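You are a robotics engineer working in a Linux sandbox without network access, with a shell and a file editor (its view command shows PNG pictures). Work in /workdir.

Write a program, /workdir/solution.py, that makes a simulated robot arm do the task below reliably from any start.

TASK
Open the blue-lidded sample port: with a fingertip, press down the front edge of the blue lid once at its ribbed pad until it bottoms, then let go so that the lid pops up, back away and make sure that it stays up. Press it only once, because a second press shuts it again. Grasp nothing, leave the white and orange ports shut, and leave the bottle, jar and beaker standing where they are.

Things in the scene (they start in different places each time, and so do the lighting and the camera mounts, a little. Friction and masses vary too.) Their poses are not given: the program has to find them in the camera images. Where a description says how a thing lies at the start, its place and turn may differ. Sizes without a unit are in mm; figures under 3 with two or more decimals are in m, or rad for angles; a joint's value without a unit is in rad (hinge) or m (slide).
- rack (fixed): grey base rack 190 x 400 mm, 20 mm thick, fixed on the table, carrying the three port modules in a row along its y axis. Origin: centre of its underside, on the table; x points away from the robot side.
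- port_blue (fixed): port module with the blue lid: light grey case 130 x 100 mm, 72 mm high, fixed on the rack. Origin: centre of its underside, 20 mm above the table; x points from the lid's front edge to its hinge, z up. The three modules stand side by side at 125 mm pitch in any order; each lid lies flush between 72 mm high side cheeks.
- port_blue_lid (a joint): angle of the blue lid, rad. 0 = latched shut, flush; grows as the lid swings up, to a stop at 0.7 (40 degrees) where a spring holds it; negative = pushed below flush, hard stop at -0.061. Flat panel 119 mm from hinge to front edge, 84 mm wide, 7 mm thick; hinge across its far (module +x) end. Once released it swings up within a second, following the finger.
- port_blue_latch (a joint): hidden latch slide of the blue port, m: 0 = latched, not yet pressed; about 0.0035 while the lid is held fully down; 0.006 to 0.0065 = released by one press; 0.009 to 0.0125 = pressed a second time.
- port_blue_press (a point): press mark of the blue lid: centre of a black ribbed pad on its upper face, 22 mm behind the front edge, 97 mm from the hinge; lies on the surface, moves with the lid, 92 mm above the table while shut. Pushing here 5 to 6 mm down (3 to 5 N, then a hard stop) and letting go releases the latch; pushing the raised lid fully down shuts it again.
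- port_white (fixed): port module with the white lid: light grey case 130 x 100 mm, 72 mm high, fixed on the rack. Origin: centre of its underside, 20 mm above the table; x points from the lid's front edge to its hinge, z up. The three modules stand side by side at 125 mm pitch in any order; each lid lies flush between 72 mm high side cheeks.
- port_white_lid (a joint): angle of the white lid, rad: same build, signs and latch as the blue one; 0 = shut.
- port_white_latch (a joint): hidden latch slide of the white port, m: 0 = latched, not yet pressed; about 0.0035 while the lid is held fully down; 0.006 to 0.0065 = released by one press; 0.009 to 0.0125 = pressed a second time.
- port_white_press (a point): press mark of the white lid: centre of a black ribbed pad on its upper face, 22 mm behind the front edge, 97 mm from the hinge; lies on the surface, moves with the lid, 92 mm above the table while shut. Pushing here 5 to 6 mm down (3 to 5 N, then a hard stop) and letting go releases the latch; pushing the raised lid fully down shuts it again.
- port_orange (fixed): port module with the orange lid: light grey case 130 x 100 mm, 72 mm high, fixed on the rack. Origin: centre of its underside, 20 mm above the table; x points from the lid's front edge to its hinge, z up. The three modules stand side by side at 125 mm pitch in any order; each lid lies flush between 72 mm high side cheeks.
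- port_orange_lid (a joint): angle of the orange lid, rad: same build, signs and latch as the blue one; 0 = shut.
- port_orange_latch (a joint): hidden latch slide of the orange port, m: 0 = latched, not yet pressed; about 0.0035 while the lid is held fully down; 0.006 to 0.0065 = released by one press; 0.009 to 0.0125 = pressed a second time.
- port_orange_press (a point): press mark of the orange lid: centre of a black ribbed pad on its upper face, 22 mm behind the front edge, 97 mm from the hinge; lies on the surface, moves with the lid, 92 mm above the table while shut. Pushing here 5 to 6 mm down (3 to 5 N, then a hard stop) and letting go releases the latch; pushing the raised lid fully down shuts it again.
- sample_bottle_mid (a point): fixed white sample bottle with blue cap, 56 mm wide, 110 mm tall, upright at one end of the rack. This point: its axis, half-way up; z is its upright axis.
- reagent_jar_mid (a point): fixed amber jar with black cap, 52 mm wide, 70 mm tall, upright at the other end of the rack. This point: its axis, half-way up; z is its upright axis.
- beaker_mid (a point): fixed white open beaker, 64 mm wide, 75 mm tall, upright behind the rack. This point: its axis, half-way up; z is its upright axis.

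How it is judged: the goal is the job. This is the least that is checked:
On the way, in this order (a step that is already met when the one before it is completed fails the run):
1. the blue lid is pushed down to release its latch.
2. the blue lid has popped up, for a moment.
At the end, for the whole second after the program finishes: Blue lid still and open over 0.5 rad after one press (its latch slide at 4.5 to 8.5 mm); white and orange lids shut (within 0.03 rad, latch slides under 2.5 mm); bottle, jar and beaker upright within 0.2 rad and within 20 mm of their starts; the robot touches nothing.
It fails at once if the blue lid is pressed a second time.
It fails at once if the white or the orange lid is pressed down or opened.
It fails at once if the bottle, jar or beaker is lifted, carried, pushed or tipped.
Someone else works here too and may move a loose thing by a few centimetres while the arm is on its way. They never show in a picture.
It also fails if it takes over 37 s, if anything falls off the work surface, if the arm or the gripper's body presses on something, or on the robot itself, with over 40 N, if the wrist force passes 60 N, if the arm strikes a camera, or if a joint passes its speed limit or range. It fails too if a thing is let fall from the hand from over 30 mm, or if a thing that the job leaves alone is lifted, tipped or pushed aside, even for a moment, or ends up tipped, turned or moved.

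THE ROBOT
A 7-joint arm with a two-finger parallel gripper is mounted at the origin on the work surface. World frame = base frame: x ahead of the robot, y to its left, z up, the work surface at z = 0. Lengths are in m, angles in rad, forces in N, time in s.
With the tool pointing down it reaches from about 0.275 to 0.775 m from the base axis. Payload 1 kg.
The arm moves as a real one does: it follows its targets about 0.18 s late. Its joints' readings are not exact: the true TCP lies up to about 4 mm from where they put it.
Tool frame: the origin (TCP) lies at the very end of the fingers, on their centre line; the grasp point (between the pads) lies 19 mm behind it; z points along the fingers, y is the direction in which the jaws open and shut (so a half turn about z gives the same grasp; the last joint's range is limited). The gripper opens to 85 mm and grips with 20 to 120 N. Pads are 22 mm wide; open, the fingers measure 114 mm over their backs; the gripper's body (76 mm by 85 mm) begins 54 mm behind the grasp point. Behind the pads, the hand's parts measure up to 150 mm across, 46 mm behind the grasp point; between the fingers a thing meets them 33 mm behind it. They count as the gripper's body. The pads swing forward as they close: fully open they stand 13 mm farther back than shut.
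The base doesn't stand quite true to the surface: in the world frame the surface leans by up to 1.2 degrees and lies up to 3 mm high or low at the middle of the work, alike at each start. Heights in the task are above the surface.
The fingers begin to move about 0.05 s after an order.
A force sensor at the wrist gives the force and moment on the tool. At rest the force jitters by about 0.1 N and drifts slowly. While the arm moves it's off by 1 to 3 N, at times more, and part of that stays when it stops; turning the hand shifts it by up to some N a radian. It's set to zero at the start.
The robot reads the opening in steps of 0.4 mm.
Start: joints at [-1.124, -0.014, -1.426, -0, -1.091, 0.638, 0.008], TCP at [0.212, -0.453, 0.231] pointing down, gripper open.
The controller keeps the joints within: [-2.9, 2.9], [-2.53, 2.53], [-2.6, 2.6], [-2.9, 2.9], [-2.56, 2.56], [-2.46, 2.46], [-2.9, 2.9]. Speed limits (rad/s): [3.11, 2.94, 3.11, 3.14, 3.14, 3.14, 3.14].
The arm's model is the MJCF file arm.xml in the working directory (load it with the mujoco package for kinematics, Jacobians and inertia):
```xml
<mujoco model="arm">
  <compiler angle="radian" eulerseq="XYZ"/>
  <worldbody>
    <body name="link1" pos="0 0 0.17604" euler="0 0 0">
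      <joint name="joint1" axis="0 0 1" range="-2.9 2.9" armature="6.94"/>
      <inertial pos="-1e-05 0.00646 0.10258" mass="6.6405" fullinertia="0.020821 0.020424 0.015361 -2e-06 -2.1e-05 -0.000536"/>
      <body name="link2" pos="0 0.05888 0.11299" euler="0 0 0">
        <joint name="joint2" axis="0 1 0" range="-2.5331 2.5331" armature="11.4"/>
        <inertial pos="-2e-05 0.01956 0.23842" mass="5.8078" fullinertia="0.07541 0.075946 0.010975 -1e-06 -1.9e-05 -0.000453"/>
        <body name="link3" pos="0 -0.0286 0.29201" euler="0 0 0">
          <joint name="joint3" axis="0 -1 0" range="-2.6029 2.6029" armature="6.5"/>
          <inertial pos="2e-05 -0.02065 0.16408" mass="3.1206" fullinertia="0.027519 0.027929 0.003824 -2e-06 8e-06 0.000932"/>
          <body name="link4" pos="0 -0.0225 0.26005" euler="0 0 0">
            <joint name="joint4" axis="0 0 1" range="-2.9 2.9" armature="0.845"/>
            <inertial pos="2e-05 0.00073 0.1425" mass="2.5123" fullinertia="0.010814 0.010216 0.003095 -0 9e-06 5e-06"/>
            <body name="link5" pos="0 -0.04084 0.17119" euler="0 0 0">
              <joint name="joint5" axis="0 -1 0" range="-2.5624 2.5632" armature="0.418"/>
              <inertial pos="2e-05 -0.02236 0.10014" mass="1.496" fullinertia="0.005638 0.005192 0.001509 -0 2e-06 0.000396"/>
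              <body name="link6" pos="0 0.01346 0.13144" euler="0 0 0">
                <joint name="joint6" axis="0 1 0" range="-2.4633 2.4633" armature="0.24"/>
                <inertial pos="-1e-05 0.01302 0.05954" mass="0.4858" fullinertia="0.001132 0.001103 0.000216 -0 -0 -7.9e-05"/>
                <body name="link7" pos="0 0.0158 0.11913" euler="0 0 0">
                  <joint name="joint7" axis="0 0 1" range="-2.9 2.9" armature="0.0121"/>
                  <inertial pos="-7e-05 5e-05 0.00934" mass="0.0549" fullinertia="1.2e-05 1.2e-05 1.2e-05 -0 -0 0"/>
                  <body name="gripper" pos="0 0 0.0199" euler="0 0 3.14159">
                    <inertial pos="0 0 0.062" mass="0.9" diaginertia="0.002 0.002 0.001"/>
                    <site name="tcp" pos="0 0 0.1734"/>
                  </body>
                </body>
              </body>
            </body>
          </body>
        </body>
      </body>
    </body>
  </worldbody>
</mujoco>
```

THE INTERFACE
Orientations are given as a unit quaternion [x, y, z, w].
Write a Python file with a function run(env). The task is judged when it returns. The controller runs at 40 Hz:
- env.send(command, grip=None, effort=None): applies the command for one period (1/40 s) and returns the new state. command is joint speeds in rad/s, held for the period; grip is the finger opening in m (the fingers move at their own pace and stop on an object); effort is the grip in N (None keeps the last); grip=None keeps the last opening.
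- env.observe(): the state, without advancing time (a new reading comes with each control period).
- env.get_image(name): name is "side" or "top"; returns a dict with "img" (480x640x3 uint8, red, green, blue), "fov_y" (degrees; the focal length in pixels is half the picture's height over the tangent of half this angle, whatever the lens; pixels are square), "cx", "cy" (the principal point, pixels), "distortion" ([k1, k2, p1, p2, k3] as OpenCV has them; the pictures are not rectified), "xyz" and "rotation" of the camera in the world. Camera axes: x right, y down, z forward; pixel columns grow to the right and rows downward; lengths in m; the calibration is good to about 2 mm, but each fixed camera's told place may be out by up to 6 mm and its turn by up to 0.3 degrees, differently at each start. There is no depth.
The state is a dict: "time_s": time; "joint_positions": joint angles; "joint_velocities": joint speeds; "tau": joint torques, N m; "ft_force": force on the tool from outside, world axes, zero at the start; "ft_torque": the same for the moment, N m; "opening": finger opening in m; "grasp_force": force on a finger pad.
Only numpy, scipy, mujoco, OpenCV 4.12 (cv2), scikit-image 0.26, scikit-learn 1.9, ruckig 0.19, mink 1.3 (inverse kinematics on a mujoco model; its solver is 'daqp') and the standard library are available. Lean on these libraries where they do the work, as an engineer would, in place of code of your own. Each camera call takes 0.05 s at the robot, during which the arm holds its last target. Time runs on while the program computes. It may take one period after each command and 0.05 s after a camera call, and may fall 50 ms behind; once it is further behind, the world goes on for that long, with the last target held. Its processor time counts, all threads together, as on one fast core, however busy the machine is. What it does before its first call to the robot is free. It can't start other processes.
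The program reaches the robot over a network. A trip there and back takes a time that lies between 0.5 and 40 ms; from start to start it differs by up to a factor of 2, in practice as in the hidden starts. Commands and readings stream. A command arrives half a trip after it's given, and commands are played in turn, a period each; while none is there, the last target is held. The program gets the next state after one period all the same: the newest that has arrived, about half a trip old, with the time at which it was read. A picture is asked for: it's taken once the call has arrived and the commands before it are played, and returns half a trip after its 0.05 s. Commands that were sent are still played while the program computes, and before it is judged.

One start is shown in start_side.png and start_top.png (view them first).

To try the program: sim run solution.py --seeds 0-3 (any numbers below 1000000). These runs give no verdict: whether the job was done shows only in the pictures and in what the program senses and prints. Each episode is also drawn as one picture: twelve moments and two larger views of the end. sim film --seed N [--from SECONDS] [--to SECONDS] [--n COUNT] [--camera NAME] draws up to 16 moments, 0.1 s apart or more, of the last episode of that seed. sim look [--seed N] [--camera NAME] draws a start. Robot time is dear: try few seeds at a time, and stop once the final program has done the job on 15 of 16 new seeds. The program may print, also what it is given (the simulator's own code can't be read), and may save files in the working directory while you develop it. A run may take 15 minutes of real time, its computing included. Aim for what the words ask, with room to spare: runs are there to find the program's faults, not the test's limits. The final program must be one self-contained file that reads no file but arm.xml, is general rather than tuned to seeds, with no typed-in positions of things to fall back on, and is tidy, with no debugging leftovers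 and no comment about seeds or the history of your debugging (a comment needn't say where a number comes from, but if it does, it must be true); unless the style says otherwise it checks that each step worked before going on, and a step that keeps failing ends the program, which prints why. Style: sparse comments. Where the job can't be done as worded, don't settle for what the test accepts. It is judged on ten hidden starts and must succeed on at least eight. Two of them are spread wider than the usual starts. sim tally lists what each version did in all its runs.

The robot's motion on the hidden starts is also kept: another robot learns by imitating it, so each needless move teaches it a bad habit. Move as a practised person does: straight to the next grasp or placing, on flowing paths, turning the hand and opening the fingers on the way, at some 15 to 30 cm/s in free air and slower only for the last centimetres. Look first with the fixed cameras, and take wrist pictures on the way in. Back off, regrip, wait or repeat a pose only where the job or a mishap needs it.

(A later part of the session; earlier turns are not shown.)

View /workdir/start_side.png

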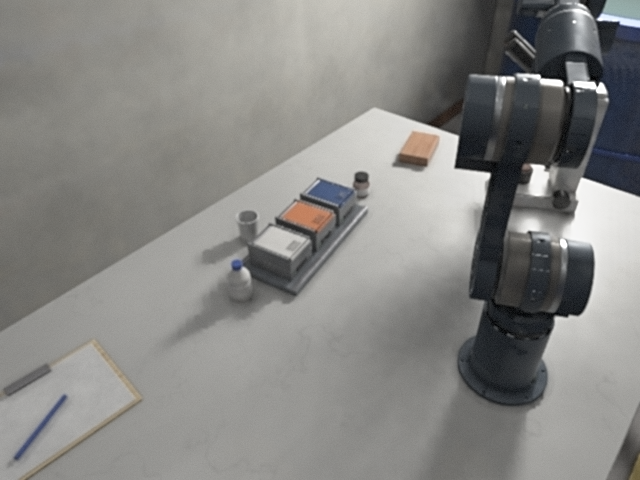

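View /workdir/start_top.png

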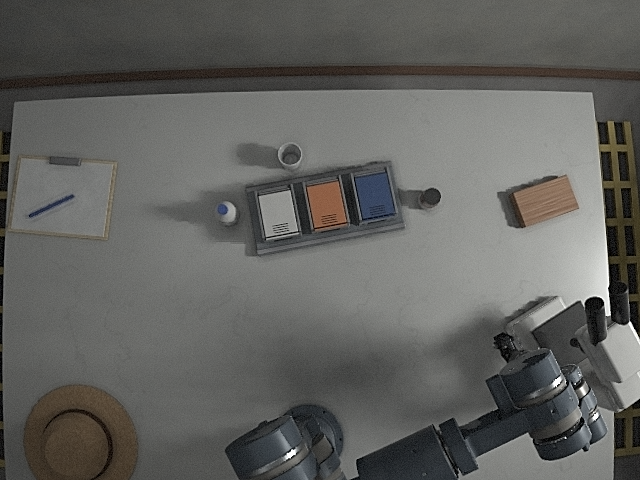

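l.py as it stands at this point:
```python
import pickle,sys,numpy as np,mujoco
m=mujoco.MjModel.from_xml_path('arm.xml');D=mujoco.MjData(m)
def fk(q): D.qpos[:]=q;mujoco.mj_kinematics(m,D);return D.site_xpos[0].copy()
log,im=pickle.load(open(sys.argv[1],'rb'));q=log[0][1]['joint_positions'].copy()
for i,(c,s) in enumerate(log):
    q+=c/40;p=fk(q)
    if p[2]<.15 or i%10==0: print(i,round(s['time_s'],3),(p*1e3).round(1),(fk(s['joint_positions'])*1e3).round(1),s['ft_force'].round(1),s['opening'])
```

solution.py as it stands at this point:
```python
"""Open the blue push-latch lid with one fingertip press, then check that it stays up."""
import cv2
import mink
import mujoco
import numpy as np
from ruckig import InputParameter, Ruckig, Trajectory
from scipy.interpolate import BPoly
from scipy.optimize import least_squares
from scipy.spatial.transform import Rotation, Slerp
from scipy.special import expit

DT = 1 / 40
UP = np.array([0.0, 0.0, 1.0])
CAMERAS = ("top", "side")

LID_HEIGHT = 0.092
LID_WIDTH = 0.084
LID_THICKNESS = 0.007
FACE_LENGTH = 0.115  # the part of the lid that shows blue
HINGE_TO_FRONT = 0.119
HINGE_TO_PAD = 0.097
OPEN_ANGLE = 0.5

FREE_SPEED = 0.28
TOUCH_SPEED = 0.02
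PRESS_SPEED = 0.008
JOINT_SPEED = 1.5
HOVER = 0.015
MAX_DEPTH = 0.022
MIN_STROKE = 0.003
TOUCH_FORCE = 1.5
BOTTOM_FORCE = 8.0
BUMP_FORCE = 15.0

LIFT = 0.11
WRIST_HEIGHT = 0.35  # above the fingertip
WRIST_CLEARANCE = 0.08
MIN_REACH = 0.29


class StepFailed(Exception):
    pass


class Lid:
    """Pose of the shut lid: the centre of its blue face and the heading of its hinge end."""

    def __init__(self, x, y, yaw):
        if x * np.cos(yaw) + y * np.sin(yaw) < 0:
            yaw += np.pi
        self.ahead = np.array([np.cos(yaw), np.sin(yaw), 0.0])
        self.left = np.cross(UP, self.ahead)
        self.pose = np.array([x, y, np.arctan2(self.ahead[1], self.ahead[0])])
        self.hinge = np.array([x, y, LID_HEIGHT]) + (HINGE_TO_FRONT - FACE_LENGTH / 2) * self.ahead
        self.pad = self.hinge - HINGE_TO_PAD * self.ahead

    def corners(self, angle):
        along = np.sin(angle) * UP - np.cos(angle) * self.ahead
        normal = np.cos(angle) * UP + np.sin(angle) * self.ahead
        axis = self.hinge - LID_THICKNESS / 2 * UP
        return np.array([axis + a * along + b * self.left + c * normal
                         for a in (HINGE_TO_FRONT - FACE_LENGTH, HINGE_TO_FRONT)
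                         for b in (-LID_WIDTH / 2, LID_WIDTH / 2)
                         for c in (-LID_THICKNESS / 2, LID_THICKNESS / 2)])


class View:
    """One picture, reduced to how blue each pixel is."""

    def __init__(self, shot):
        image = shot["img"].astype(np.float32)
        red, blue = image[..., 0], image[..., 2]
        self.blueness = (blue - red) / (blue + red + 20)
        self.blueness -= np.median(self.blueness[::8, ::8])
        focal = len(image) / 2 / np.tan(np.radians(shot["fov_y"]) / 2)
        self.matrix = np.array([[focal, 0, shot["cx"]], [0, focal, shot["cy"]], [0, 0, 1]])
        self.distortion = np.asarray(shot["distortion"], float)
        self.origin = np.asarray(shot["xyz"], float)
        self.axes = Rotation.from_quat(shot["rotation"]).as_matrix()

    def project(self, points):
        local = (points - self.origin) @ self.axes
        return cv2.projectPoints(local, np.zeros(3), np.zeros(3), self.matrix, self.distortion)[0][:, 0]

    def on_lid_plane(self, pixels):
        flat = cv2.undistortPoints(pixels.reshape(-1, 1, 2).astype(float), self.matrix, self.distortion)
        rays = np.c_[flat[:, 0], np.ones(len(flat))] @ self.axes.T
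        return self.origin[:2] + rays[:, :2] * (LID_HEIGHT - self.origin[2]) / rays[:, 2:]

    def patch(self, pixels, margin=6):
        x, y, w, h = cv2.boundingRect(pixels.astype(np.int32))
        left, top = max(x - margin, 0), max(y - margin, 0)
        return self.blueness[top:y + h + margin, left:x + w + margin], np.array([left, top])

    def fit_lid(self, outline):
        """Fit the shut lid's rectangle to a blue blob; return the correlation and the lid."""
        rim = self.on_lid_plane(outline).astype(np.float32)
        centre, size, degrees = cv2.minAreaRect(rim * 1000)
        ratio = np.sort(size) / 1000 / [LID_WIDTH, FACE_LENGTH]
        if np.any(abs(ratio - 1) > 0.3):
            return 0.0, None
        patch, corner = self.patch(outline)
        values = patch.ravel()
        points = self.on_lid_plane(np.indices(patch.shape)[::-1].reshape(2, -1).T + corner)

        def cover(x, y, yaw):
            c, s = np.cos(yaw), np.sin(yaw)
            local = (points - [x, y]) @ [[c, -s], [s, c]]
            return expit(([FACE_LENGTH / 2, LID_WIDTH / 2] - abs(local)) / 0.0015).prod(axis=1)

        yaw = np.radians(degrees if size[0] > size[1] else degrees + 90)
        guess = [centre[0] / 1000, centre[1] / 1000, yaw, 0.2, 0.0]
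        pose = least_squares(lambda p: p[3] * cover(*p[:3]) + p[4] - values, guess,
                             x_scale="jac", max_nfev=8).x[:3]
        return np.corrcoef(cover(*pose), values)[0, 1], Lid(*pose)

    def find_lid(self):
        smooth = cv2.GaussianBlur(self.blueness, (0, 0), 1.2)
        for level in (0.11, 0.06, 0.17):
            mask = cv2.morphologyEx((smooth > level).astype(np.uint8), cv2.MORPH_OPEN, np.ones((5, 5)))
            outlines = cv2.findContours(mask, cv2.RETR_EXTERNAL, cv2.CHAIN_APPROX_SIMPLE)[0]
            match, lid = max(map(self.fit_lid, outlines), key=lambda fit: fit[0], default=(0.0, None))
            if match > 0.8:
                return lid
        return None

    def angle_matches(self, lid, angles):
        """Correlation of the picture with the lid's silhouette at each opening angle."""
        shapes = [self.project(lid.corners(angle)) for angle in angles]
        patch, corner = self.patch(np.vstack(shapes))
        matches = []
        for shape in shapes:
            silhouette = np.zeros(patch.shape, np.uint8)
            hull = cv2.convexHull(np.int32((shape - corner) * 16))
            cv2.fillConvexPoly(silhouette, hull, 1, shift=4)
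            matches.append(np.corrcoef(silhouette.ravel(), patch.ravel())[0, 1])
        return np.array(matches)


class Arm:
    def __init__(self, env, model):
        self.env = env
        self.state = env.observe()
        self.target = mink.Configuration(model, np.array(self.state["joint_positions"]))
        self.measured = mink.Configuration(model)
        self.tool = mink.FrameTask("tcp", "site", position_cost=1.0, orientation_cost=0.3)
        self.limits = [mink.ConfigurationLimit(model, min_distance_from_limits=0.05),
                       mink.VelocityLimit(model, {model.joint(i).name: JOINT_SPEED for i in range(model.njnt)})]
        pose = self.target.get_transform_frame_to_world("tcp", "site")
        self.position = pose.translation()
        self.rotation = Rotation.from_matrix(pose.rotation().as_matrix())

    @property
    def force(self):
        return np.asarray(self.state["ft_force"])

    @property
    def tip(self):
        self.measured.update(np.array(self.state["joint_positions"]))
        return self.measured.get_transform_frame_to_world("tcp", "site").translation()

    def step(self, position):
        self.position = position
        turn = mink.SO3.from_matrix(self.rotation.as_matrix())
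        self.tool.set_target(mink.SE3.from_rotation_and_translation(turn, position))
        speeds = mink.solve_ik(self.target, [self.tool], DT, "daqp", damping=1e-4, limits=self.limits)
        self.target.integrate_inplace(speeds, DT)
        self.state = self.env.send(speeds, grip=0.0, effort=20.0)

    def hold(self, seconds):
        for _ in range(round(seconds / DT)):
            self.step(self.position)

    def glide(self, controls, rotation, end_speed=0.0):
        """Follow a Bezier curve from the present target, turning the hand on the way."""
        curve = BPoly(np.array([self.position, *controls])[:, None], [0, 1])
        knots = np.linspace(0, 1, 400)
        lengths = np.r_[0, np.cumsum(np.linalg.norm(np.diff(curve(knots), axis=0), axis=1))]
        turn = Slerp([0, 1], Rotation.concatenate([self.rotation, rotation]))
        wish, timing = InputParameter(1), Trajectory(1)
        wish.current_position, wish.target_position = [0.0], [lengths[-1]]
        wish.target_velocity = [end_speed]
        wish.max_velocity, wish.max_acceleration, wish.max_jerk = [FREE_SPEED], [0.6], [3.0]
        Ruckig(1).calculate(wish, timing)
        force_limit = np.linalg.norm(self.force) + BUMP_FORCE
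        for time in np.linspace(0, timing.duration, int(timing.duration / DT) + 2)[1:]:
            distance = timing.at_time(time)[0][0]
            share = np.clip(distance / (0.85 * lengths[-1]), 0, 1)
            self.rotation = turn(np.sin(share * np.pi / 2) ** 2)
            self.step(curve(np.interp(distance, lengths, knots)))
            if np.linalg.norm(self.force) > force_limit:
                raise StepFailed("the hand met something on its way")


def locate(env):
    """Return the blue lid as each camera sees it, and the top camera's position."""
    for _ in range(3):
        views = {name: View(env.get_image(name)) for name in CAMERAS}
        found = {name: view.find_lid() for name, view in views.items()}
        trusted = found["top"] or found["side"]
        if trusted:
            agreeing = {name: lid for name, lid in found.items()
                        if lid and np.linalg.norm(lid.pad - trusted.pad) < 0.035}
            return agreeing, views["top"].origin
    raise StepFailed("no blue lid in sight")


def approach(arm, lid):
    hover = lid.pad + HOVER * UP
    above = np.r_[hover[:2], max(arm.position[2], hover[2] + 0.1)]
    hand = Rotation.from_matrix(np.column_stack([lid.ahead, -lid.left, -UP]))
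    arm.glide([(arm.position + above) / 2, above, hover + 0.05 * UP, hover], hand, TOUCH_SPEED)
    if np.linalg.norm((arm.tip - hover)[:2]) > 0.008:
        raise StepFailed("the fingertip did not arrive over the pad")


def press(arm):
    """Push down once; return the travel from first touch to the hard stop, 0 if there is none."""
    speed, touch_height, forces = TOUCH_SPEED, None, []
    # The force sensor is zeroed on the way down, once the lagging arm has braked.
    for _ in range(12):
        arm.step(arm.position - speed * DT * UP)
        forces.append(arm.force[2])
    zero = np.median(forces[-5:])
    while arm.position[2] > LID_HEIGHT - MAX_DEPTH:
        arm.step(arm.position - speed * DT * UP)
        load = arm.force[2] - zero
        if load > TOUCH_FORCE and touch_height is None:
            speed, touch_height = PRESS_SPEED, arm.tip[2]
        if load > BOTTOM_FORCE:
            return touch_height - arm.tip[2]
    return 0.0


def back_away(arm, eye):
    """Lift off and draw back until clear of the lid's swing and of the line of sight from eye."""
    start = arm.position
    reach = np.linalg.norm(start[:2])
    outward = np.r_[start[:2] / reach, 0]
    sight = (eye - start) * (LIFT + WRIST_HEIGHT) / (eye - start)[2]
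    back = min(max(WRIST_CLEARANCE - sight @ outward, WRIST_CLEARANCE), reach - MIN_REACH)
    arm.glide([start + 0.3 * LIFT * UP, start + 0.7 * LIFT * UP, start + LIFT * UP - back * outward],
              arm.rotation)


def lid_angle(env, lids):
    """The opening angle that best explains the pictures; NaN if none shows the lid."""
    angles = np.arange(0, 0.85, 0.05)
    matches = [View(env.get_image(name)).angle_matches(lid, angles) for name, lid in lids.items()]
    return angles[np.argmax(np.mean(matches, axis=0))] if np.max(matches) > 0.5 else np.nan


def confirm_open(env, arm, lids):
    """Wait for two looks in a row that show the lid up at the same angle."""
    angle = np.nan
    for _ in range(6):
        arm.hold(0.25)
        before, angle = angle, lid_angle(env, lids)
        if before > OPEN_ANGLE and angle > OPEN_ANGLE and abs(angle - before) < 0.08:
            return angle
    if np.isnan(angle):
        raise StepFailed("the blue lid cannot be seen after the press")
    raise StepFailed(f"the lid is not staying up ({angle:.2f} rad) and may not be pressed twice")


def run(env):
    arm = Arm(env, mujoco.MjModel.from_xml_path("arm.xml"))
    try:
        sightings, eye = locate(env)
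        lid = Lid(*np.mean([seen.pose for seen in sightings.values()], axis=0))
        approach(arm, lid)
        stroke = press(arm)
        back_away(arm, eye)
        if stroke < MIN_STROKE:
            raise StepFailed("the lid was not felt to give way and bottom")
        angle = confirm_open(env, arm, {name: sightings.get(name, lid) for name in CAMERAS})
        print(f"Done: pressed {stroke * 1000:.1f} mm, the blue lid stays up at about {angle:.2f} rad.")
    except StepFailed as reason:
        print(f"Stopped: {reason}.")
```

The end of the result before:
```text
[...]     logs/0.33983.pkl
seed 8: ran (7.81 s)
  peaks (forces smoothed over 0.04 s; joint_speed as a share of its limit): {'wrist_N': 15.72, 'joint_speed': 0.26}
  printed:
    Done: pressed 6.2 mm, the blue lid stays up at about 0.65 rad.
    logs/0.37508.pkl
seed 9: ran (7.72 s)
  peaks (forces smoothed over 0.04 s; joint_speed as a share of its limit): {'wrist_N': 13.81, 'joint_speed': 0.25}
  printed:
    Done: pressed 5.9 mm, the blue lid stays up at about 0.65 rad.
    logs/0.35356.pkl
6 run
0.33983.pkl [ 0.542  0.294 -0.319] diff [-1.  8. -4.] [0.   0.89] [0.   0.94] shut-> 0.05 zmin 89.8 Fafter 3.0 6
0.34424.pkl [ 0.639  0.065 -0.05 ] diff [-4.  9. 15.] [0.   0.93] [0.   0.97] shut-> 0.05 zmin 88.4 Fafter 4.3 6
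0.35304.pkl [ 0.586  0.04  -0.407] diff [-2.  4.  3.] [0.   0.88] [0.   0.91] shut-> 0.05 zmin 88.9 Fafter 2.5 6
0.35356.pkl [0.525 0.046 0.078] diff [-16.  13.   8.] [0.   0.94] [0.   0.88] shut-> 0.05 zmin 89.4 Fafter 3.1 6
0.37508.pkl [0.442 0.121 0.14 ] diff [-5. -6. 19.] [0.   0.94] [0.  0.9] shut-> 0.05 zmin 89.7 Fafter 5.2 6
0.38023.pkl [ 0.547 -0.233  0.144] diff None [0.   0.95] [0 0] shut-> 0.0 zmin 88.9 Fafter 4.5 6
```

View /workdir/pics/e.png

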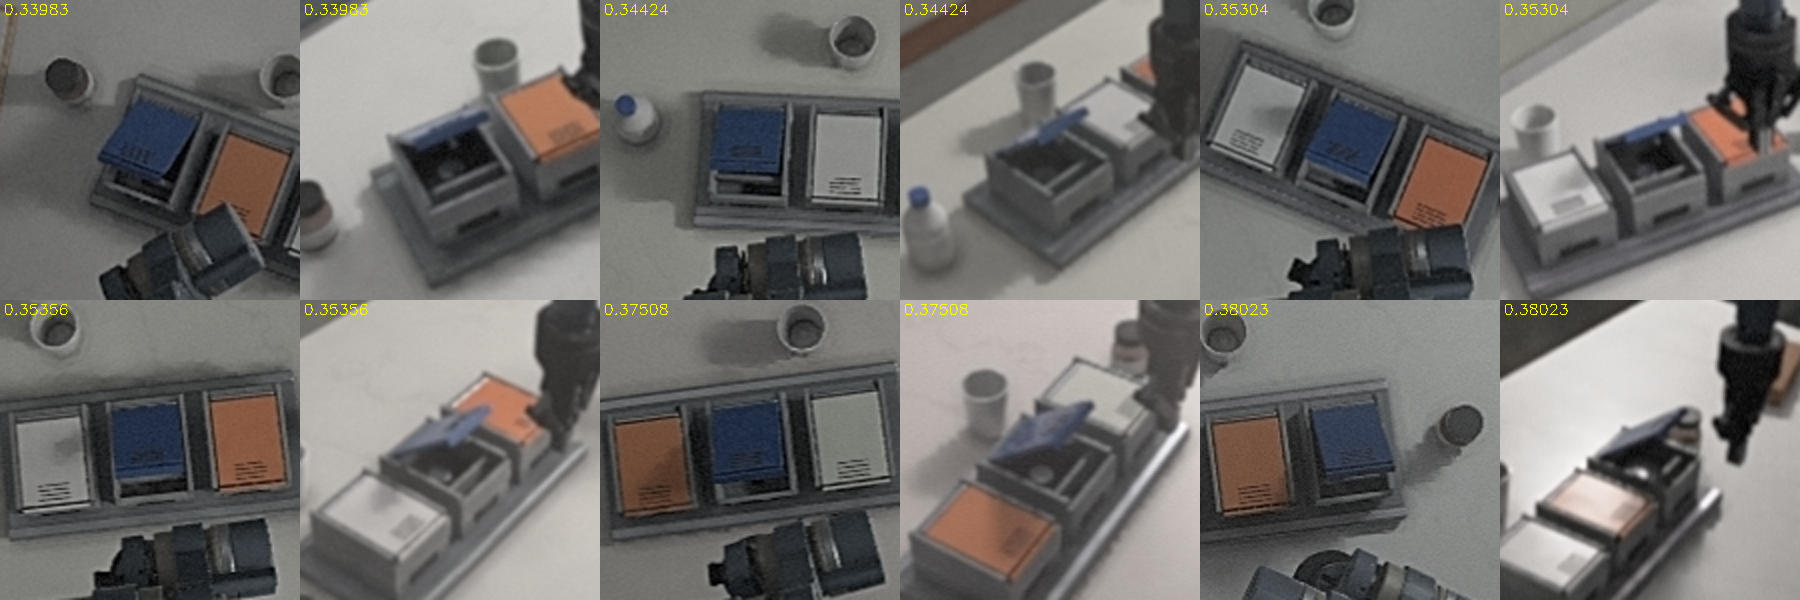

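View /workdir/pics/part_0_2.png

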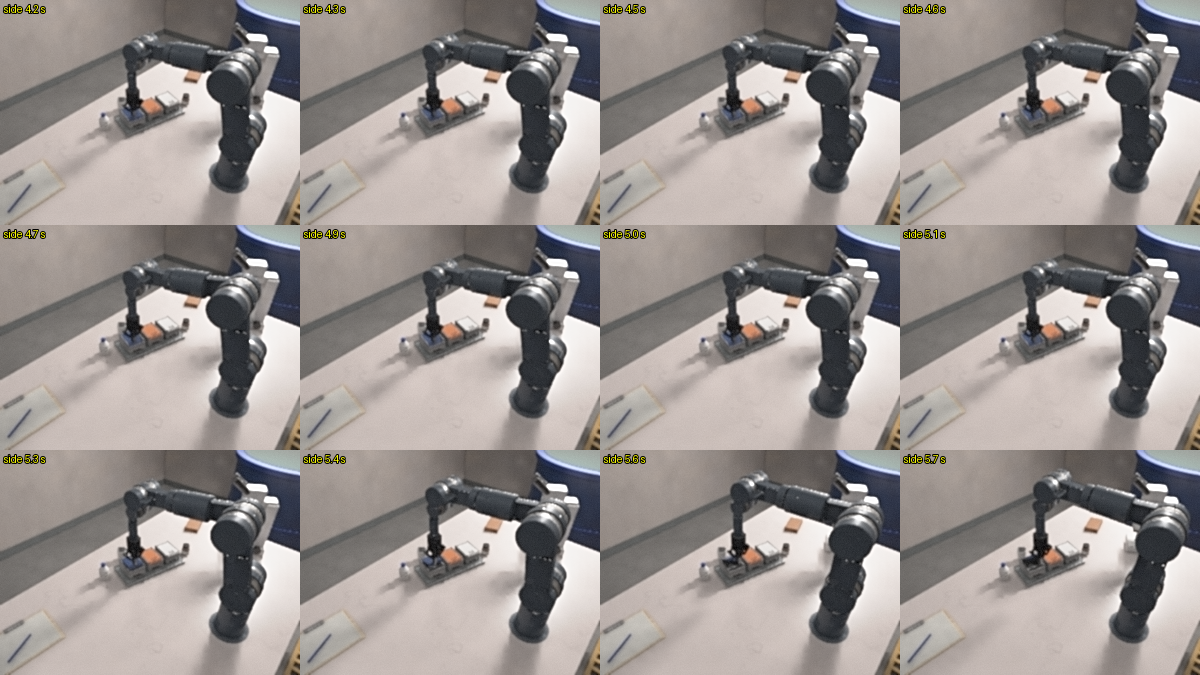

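```bash
cd /workdir; python l.py logs/0.37508.pkl | tail -42
sed -i 's/if match > 0.8:/if match > 0.7:/' solution.py
cat > r.py <<'E'
import pickle,glob,numpy as np,solution as S
g=np.random.default_rng(0)
for f in sorted(glob.glob('logs/*')):
    _,im=pickle.load(open(f,'rb'));ref=S.View(im[0][2]).find_lid()
    for n,_,r in im[:2]:
        o=[]
        for gain,off,sd in[(.5,0,3),(1.8,0,2),(1,50,2),([1.2,1,.8],0,2),([.85,1,1.15],0,2)]:
            l=S.View({**r,'img':np.clip(r['img']*np.array(gain,float)+off+g.normal(0,sd,r['img'].shape),0,255)}).find_lid()
            o.append(l and round(float(np.linalg.norm(l.pad-ref.pad))*1e3,1))
        print(n,o)
E
python r.py
```

```text
156 4.067 [404.7 112.8  90.1] [405.1 113.   93. ] [3.1 0.8 3.2] 0.0
157 4.092 [404.7 112.8  89.9] [405.1 113.   92.7] [3.2 0.8 2.6] 0.0
158 4.117 [404.7 112.8  89.7] [405.1 113.   92.3] [3.5 0.1 2.7] 0.0
159 4.142 [404.7 112.8  89.5] [405.1 113.   92. ] [3.2 0.5 2.7] 0.0
160 4.167 [404.7 112.8  89.3] [405.1 113.   91.8] [3.3 0.1 2.5] 0.0
161 4.192 [404.7 112.8  89.1] [405.1 113.   91.5] [3.2 0.4 2.7] 0.0
162 4.217 [404.7 112.8  88.9] [405.1 113.   91.3] [3.1 0.8 2.4] 0.0
163 4.242 [404.7 112.8  88.7] [405.1 113.   91.1] [3.1 0.2 2.5] 0.0
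164 4.267 [404.7 112.8  88.5] [405.1 113.   90.8] [3.4 0.5 2.4] 0.0
165 4.292 [404.7 112.8  88.3] [405.1 113.   90.6] [3.5 0.4 2.5] 0.0
166 4.317 [404.7 112.8  88.1] [405.1 113.   90.4] [3.4 0.5 3.5] 0.0
167 4.342 [404.7 112.8  87.9] [405.1 113.   90.3] [3.2 0.7 5.7] 0.0
168 4.367 [404.7 112.8  87.7] [405.1 113.   90.1] [2.5 0.6 8. ] 0.0
169 4.392 [404.7 112.8  87.5] [405.2 113.   90.1] [2.2 0.4 9.8] 0.0
170 4.417 [404.7 112.8  87.5] [405.2 113.   90. ] [ 2.2  0.3 10. ] 0.0
171 4.442 [404.7 112.8  87.6] [405.2 113.   89.9] [ 1.7  0.  11. ] 0.0
172 4.467 [404.7 112.8  87.7] [405.2 113.   89.9] [ 1.2  0.  12.2] 0.0
173 4.492 [404.7 112.8  88. ] [405.2 113.   89.8] [ 1.  -0.3 13.2] 0.0
174 4.517 [404.7 112.8  88.4] [405.2 113.   89.8] [ 1.  -0.3 14.3] 0.0
175 4.542 [404.7 112.8  89.1] [405.2 113.   89.7] [ 0.6  0.1 15.1] 0.0
176 4.567 [404.7 112.8  90.1] [405.2 113.   89.7] [ 0.7 -0.2 15.3] 0.0
177 4.592 [404.7 112.8  91.4] [405.2 113.   89.7] [ 0.6  0.3 15.4] 0.0
178 4.617 [404.6 112.8  93. ] [405.2 113.   89.7] [ 0.5  0.1 15.4] 0.0
179 4.642 [404.6 112.8  95. ] [405.2 113.   89.7] [ 0.7 -0.  15.4] 0.0
180 4.667 [404.6 112.8  97.4] [405.2 113.   89.7] [ 0.4  0.1 15.4] 0.0
181 4.692 [404.5 112.8 100.1] [405.2 113.   89.7] [ 0.6 -0.1 15.6] 0.0
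182 4.717 [404.3 112.7 103.2] [405.2 113.   89.7] [ 0.8 -0.3 15.4] 0.0
183 4.742 [404.1 112.7 106.6] [405.2 113.   89.7] [ 0.6 -0.2 15.3] 0.0
184 4.767 [403.6 112.6 110.4] [405.2 113.   89.7] [ 1.   0.2 14.6] 0.0
185 4.792 [403.  112.4 114.6] [405.1 113.   89.9] [ 3.9  0.5 10.5] 0.0
186 4.817 [402.2 112.1 119.1] [405.1 113.   90.4] [6.  1.6 2.9] -0.0
187 4.842 [400.9 111.8 123.8] [404.8 112.9  91.3] [6.6 1.8 1.3] -0.0
188 4.867 [399.3 111.3 128.8] [404.2 112.7  92.7] [6.4 1.2 1.4] 0.0
189 4.892 [397.2 110.8 133.9] [403.2 112.4  94.7] [6.  0.6 0.3] 0.0
190 4.917 [394.6 110.  139. ] [402.  112.1  97.4] [ 4.1  1.3 -1. ] 0.0
191 4.942 [391.5 109.2 144.1] [400.9 111.8 100.9] [4.2 1.8 0.3] 0.0
192 4.967 [388.  108.2 149.1] [400.2 111.6 104.9] [ 3.6  0.3 -0.2] 0.0
200 5.167 [350.5  97.7 179.3] [387.6 108.1 146.4] [ 4.4 -0.2 -1.2] 0.0
210 5.417 [315.1  87.9 195.1] [347.2  96.9 185.7] [ 3.8 -0.3 -0.3] 0.0
220 5.667 [308.2  86.  197.5] [317.7  88.7 198.6] [ 3.1 -0.4 -0.6] 0.0
230 5.917 [308.2  86.  197.5] [309.8  86.4 198.1] [4.  0.1 0.2] 0.0
240 6.333 [308.2  86.  197.5] [308.7  86.1 198. ] [4.7 0.3 0.2] 0.0
top [0.2, 0.2, 0.5, 0.2, 0.4]
side [8.1, 7.8, 7.5, 7.9, 7.5]
top [0.3, 0.3, 0.6, 0.1, 0.4]
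side [9.3, 9.6, 9.5, 9.6, 9.5]
top [0.4, 0.3, 0.7, 0.1, 0.2]
side [4.7, 4.8, 4.5, 4.8, 4.6]
top [0.1, 0.2, 0.6, 0.2, 0.1]
side [20.5, 21.2, 20.1, 20.9, 20.5]
top [0.3, 0.2, 0.3, 0.2, 0.3]
side [8.4, 8.3, 8.0, 8.3, 8.2]
top [0.2, 0.2, 0.7, 0.5, 0.4]
side [None, None, None, None, None]
```

```bash
cd /workdir; grep -n "match > \|print" solution.py; sim run solution.py --seeds 100-107; sim run solution.py --seeds 108-115
python - <<'E'
import cv2,glob,numpy as np
for k in(0,1):
    T=[cv2.imread(glob.glob(f'pics/film_*_{s}.png')[0]) for s in range(100+8*k,108+8*k) if glob.glob(f'pics/film_*_{s}.png')]
    print(len(T))
    T=[cv2.resize(np.hstack([t[780:1040,110:470],t[800:1060,720:1060]]),None,fx=1.4,fy=1.4,interpolation=cv2.INTER_CUBIC) for t in T]
    if len(T)%2:T.append(T[0]*0)
    cv2.imwrite(f'pics/end{k}.png',np.vstack([np.hstack(T[i:i+2]) for i in range(0,len(T),2)]))
E
```

```text
123:            if match > 0.7:
277:        print(f"Done: pressed {stroke * 1000:.1f} mm, the blue lid stays up at about {angle:.2f} rad.")
279:        print(f"Stopped: {reason}.")
seed 100: ran (7.2 s)
  peaks (forces smoothed over 0.04 s; joint_speed as a share of its limit): {'wrist_N': 14.85, 'joint_speed': 0.23}
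  printed:
    Done: pressed 6.0 mm, the blue lid stays up at about 0.60 rad.
seed 101: ran (8.28 s)
  peaks (forces smoothed over 0.04 s; joint_speed as a share of its limit): {'wrist_N': 13.38, 'joint_speed': 0.27}
  printed:
    Done: pressed 6.1 mm, the blue lid stays up at about 0.65 rad.
seed 102: ran (7.82 s)
  peaks (forces smoothed over 0.04 s; joint_speed as a share of its limit): {'wrist_N': 11.76, 'joint_speed': 0.27}
  printed:
    Done: pressed 5.7 mm, the blue lid stays up at about 0.70 rad.
seed 103: ran (7.52 s)
  peaks (forces smoothed over 0.04 s; joint_speed as a share of its limit): {'wrist_N': 14.12, 'joint_speed': 0.25}
  printed:
    Done: pressed 6.3 mm, the blue lid stays up at about 0.65 rad.
seed 104: ran (7.62 s)
  peaks (forces smoothed over 0.04 s; joint_speed as a share of its limit): {'wrist_N': 13.15, 'joint_speed': 0.25}
  printed:
    Done: pressed 6.6 mm, the blue lid stays up at about 0.65 rad.
seed 105: ran (8.05 s)
  peaks (forces smoothed over 0.04 s; joint_speed as a share of its limit): {'wrist_N': 13.36, 'joint_speed': 0.27}
  printed:
    Done: pressed 6.0 mm, the blue lid stays up at about 0.65 rad.
seed 106: ran (7.99 s)
  peaks (forces smoothed over 0.04 s; joint_speed as a share of its limit): {'wrist_N': 12.97, 'joint_speed': 0.26}
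  printed:
    Done: pressed 6.1 mm, the blue lid stays up at about 0.65 rad.
seed 107: ran (7.26 s)
  peaks (forces smoothed over 0.04 s; joint_speed as a share of its limit): {'wrist_N': 13.55, 'joint_speed': 0.24}
  printed:
    Done: pressed 6.1 mm, the blue lid stays up at about 0.60 rad.
seed 100 drawn, picture: /workdir/pics/film_20_100.png
seed 101 drawn, picture: /workdir/pics/film_20_101.png
seed 102 drawn, picture: /workdir/pics/film_20_102.png
seed 103 drawn, picture: /workdir/pics/film_20_103.png
seed 104 drawn, picture: /workdir/pics/film_20_104.png
seed 105 drawn, picture: /workdir/pics/film_20_105.png
seed 106 drawn, picture: /workdir/pics/film_20_106.png
seed 107 drawn, picture: /workdir/pics/film_20_107.png
8 run
seed 108: ran (7.2 s)
  peaks (forces smoothed over 0.04 s; joint_speed as a share of its limit): {'wrist_N': 15.09, 'joint_speed': 0.24}
  printed:
    Done: pressed 5.8 mm, the blue lid stays up at about 0.65 rad.
seed 109: ran (8.32 s)
  peaks (forces smoothed over 0.04 s; joint_speed as a share of its limit): {'wrist_N': 13.21, 'joint_speed': 0.27}
  printed:
    Done: pressed 6.1 mm, the blue lid stays up at about 0.65 rad.
seed 110: ran (7.64 s)
  peaks (forces smoothed over 0.04 s; joint_speed as a share of its limit): {'wrist_N': 12.87, 'joint_speed': 0.27}
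  printed:
    Done: pressed 5.9 mm, the blue lid stays up at about 0.65 rad.
seed 111: ran (7.37 s)
  peaks (forces smoothed over 0.04 s; joint_speed as a share of its limit): {'wrist_N': 15.02, 'joint_speed': 0.23}
  printed:
    Done: pressed 5.9 mm, the blue lid stays up at about 0.65 rad.
seed 112: ran (8.04 s)
  peaks (forces smoothed over 0.04 s; joint_speed as a share of its limit): {'wrist_N': 11.97, 'joint_speed': 0.27}
  printed:
    Done: pressed 5.8 mm, the blue lid stays up at about 0.65 rad.
seed 113: ran (7.24 s)
  peaks (forces smoothed over 0.04 s; joint_speed as a share of its limit): {'wrist_N': 13.58, 'joint_speed': 0.26}
  printed:
    Done: pressed 5.5 mm, the blue lid stays up at about 0.65 rad.
seed 114: ran (7.12 s)
  peaks (forces smoothed over 0.04 s; joint_speed as a share of its limit): {'wrist_N': 13.16, 'joint_speed': 0.28}
  printed:
    Done: pressed 6.3 mm, the blue lid stays up at about 0.65 rad.
seed 115: ran (7.39 s)
  peaks (forces smoothed over 0.04 s; joint_speed as a share of its limit): {'wrist_N': 13.68, 'joint_speed': 0.26}
  printed:
    Done: pressed 6.0 mm, the blue lid stays up at about 0.65 rad.
seed 108 drawn, picture: /workdir/pics/film_28_108.png
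seed 109 drawn, picture: /workdir/pics/film_28_109.png
seed 110 drawn, picture: /workdir/pics/film_28_110.png
seed 111 drawn, picture: /workdir/pics/film_28_111.png
seed 112 drawn, picture: /workdir/pics/film_28_112.png
seed 113 drawn, picture: /workdir/pics/film_28_113.png
seed 114 drawn, picture: /workdir/pics/film_28_114.png
seed 115 drawn, picture: /workdir/pics/film_28_115.png
8 run
8
8
```

View /workdir/pics/end0.png

View /workdir/pics/end1.png

```bash
cd /workdir; rm -rf a.py e.py l.py r.py t.py v.py dev.py tail.py grab.py data logs __pycache__; sim tally; ls
```

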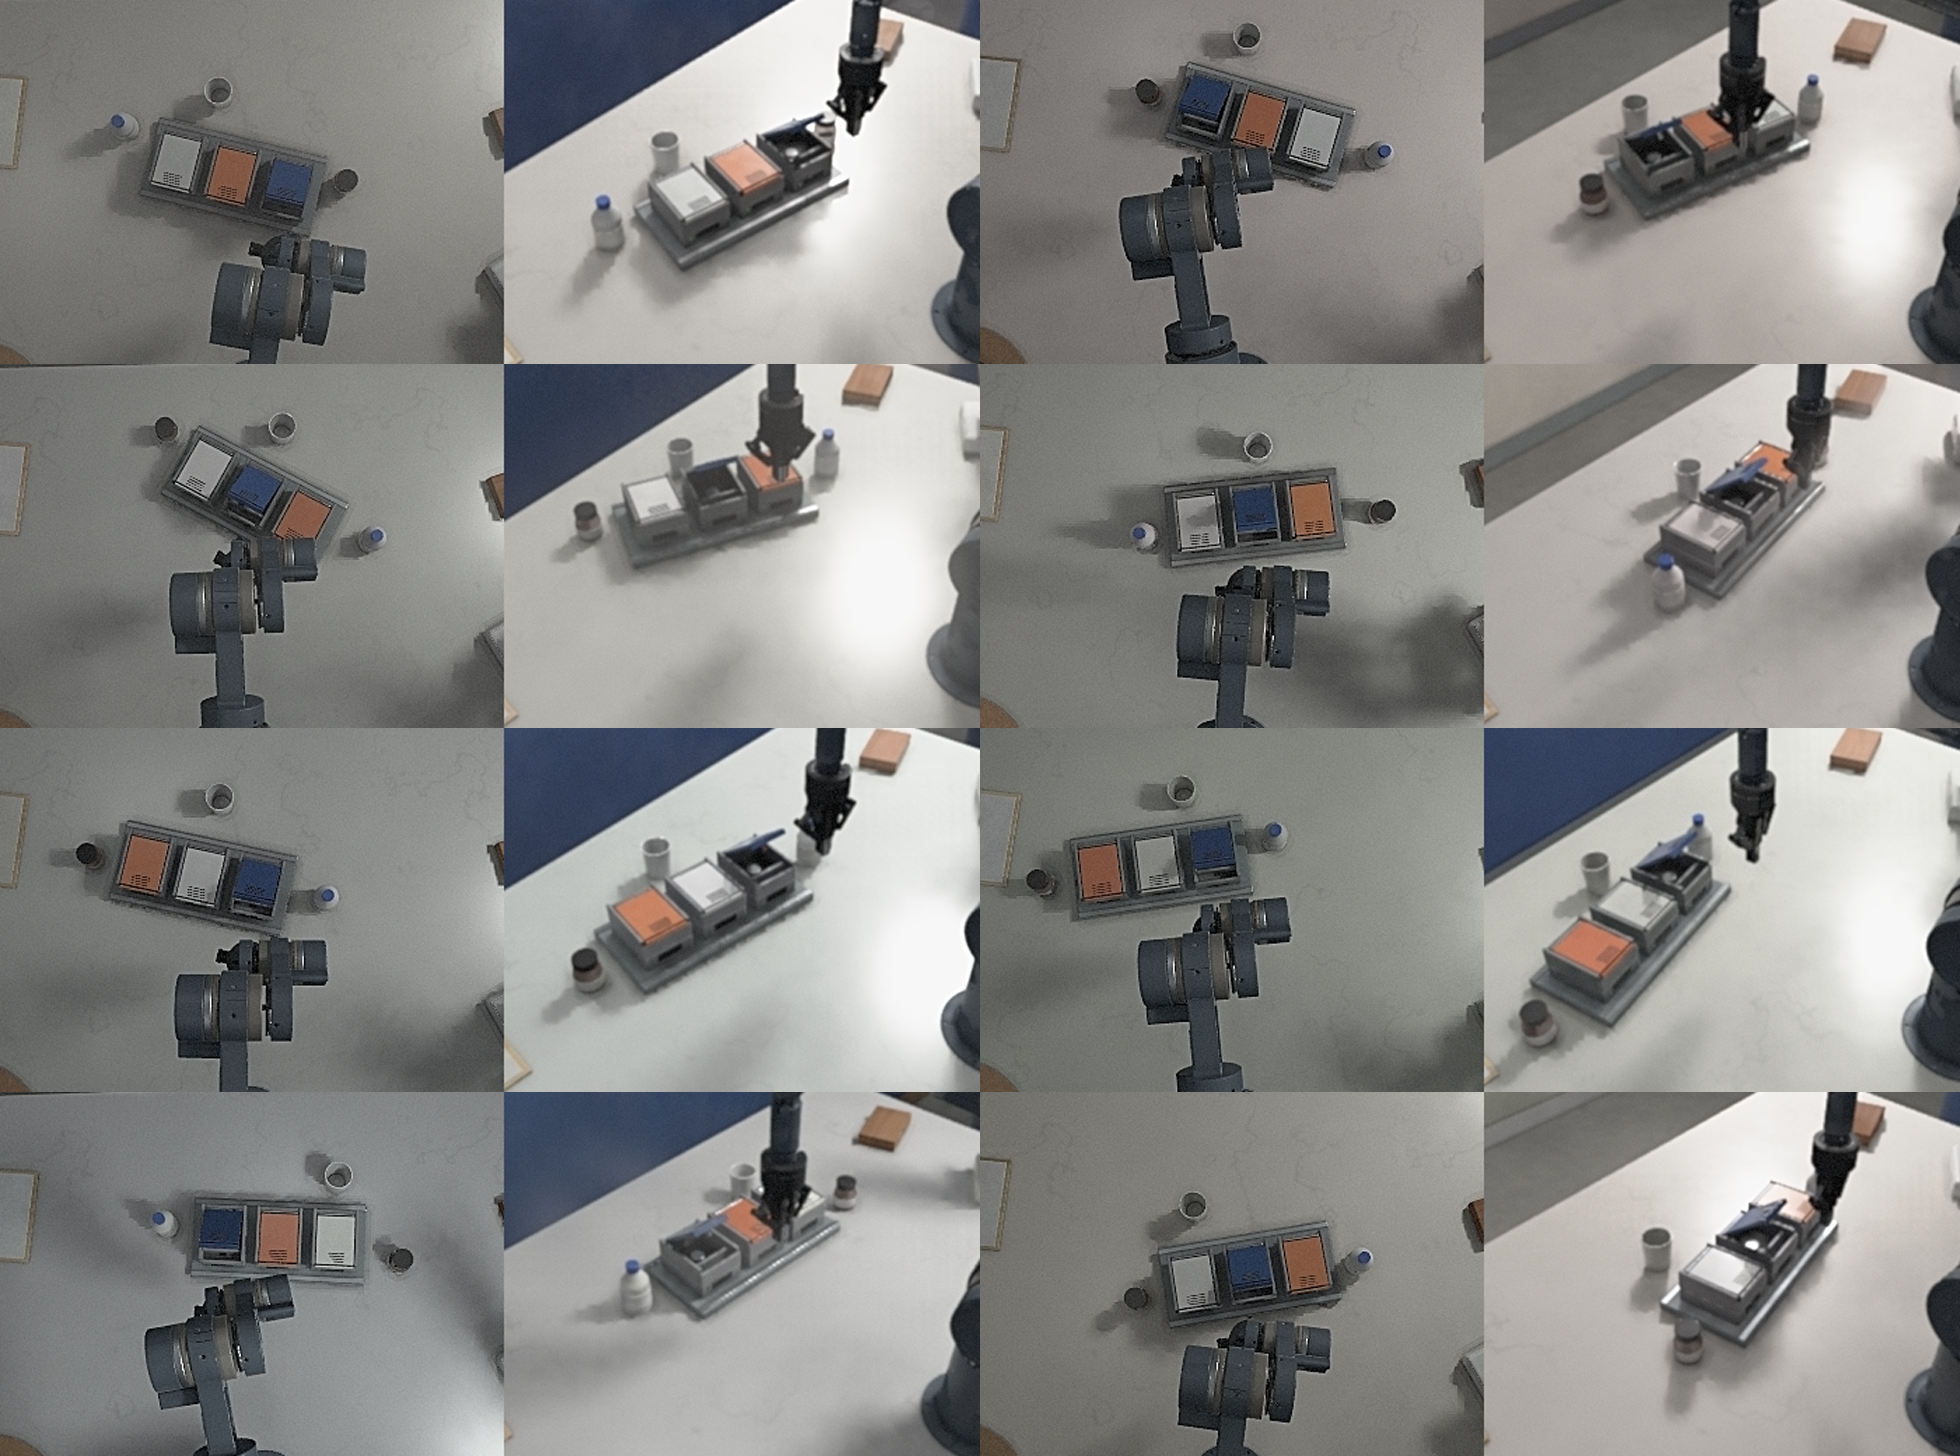

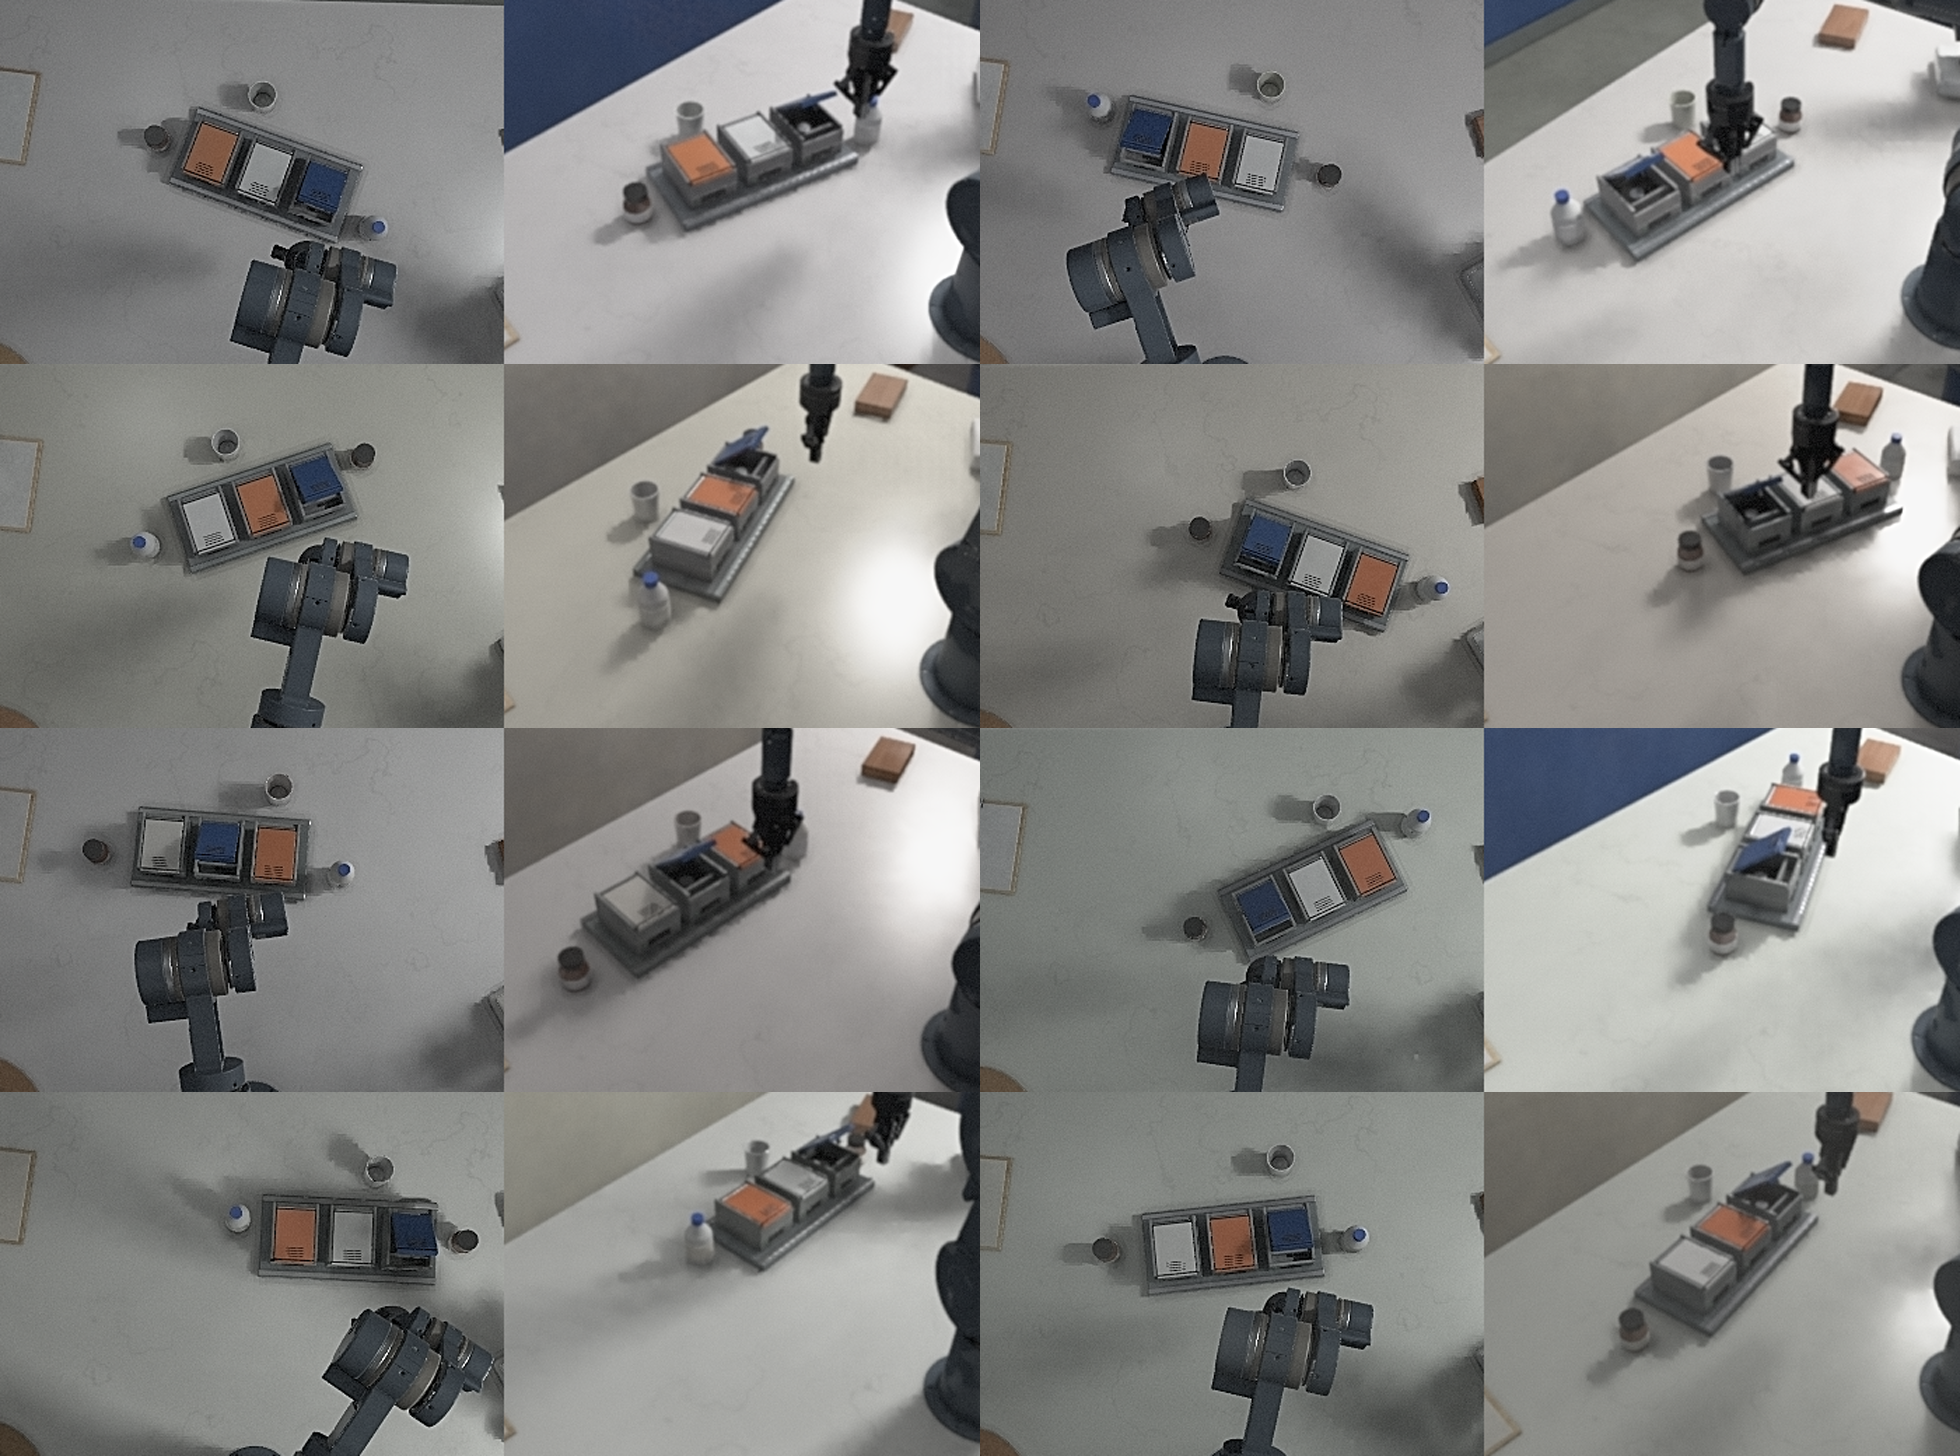

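```text
version 1, grab.py: 4 runs, on seeds 0-3; peak wrist force 0 N, highest fall 0 mm
version 2, dev.py: 2 runs, on seeds 2-3; peak wrist force 13 N, highest fall 0 mm
version 3, dev.py: 6 runs, on seeds 4-9; peak wrist force 16 N, highest fall 0 mm
version 4, solution.py as it stands: 16 runs, on seeds 100-115; peak wrist force 15 N, highest fall 0 mm
arm.xml
pics
solution.py
start_side.png
start_top.png
```

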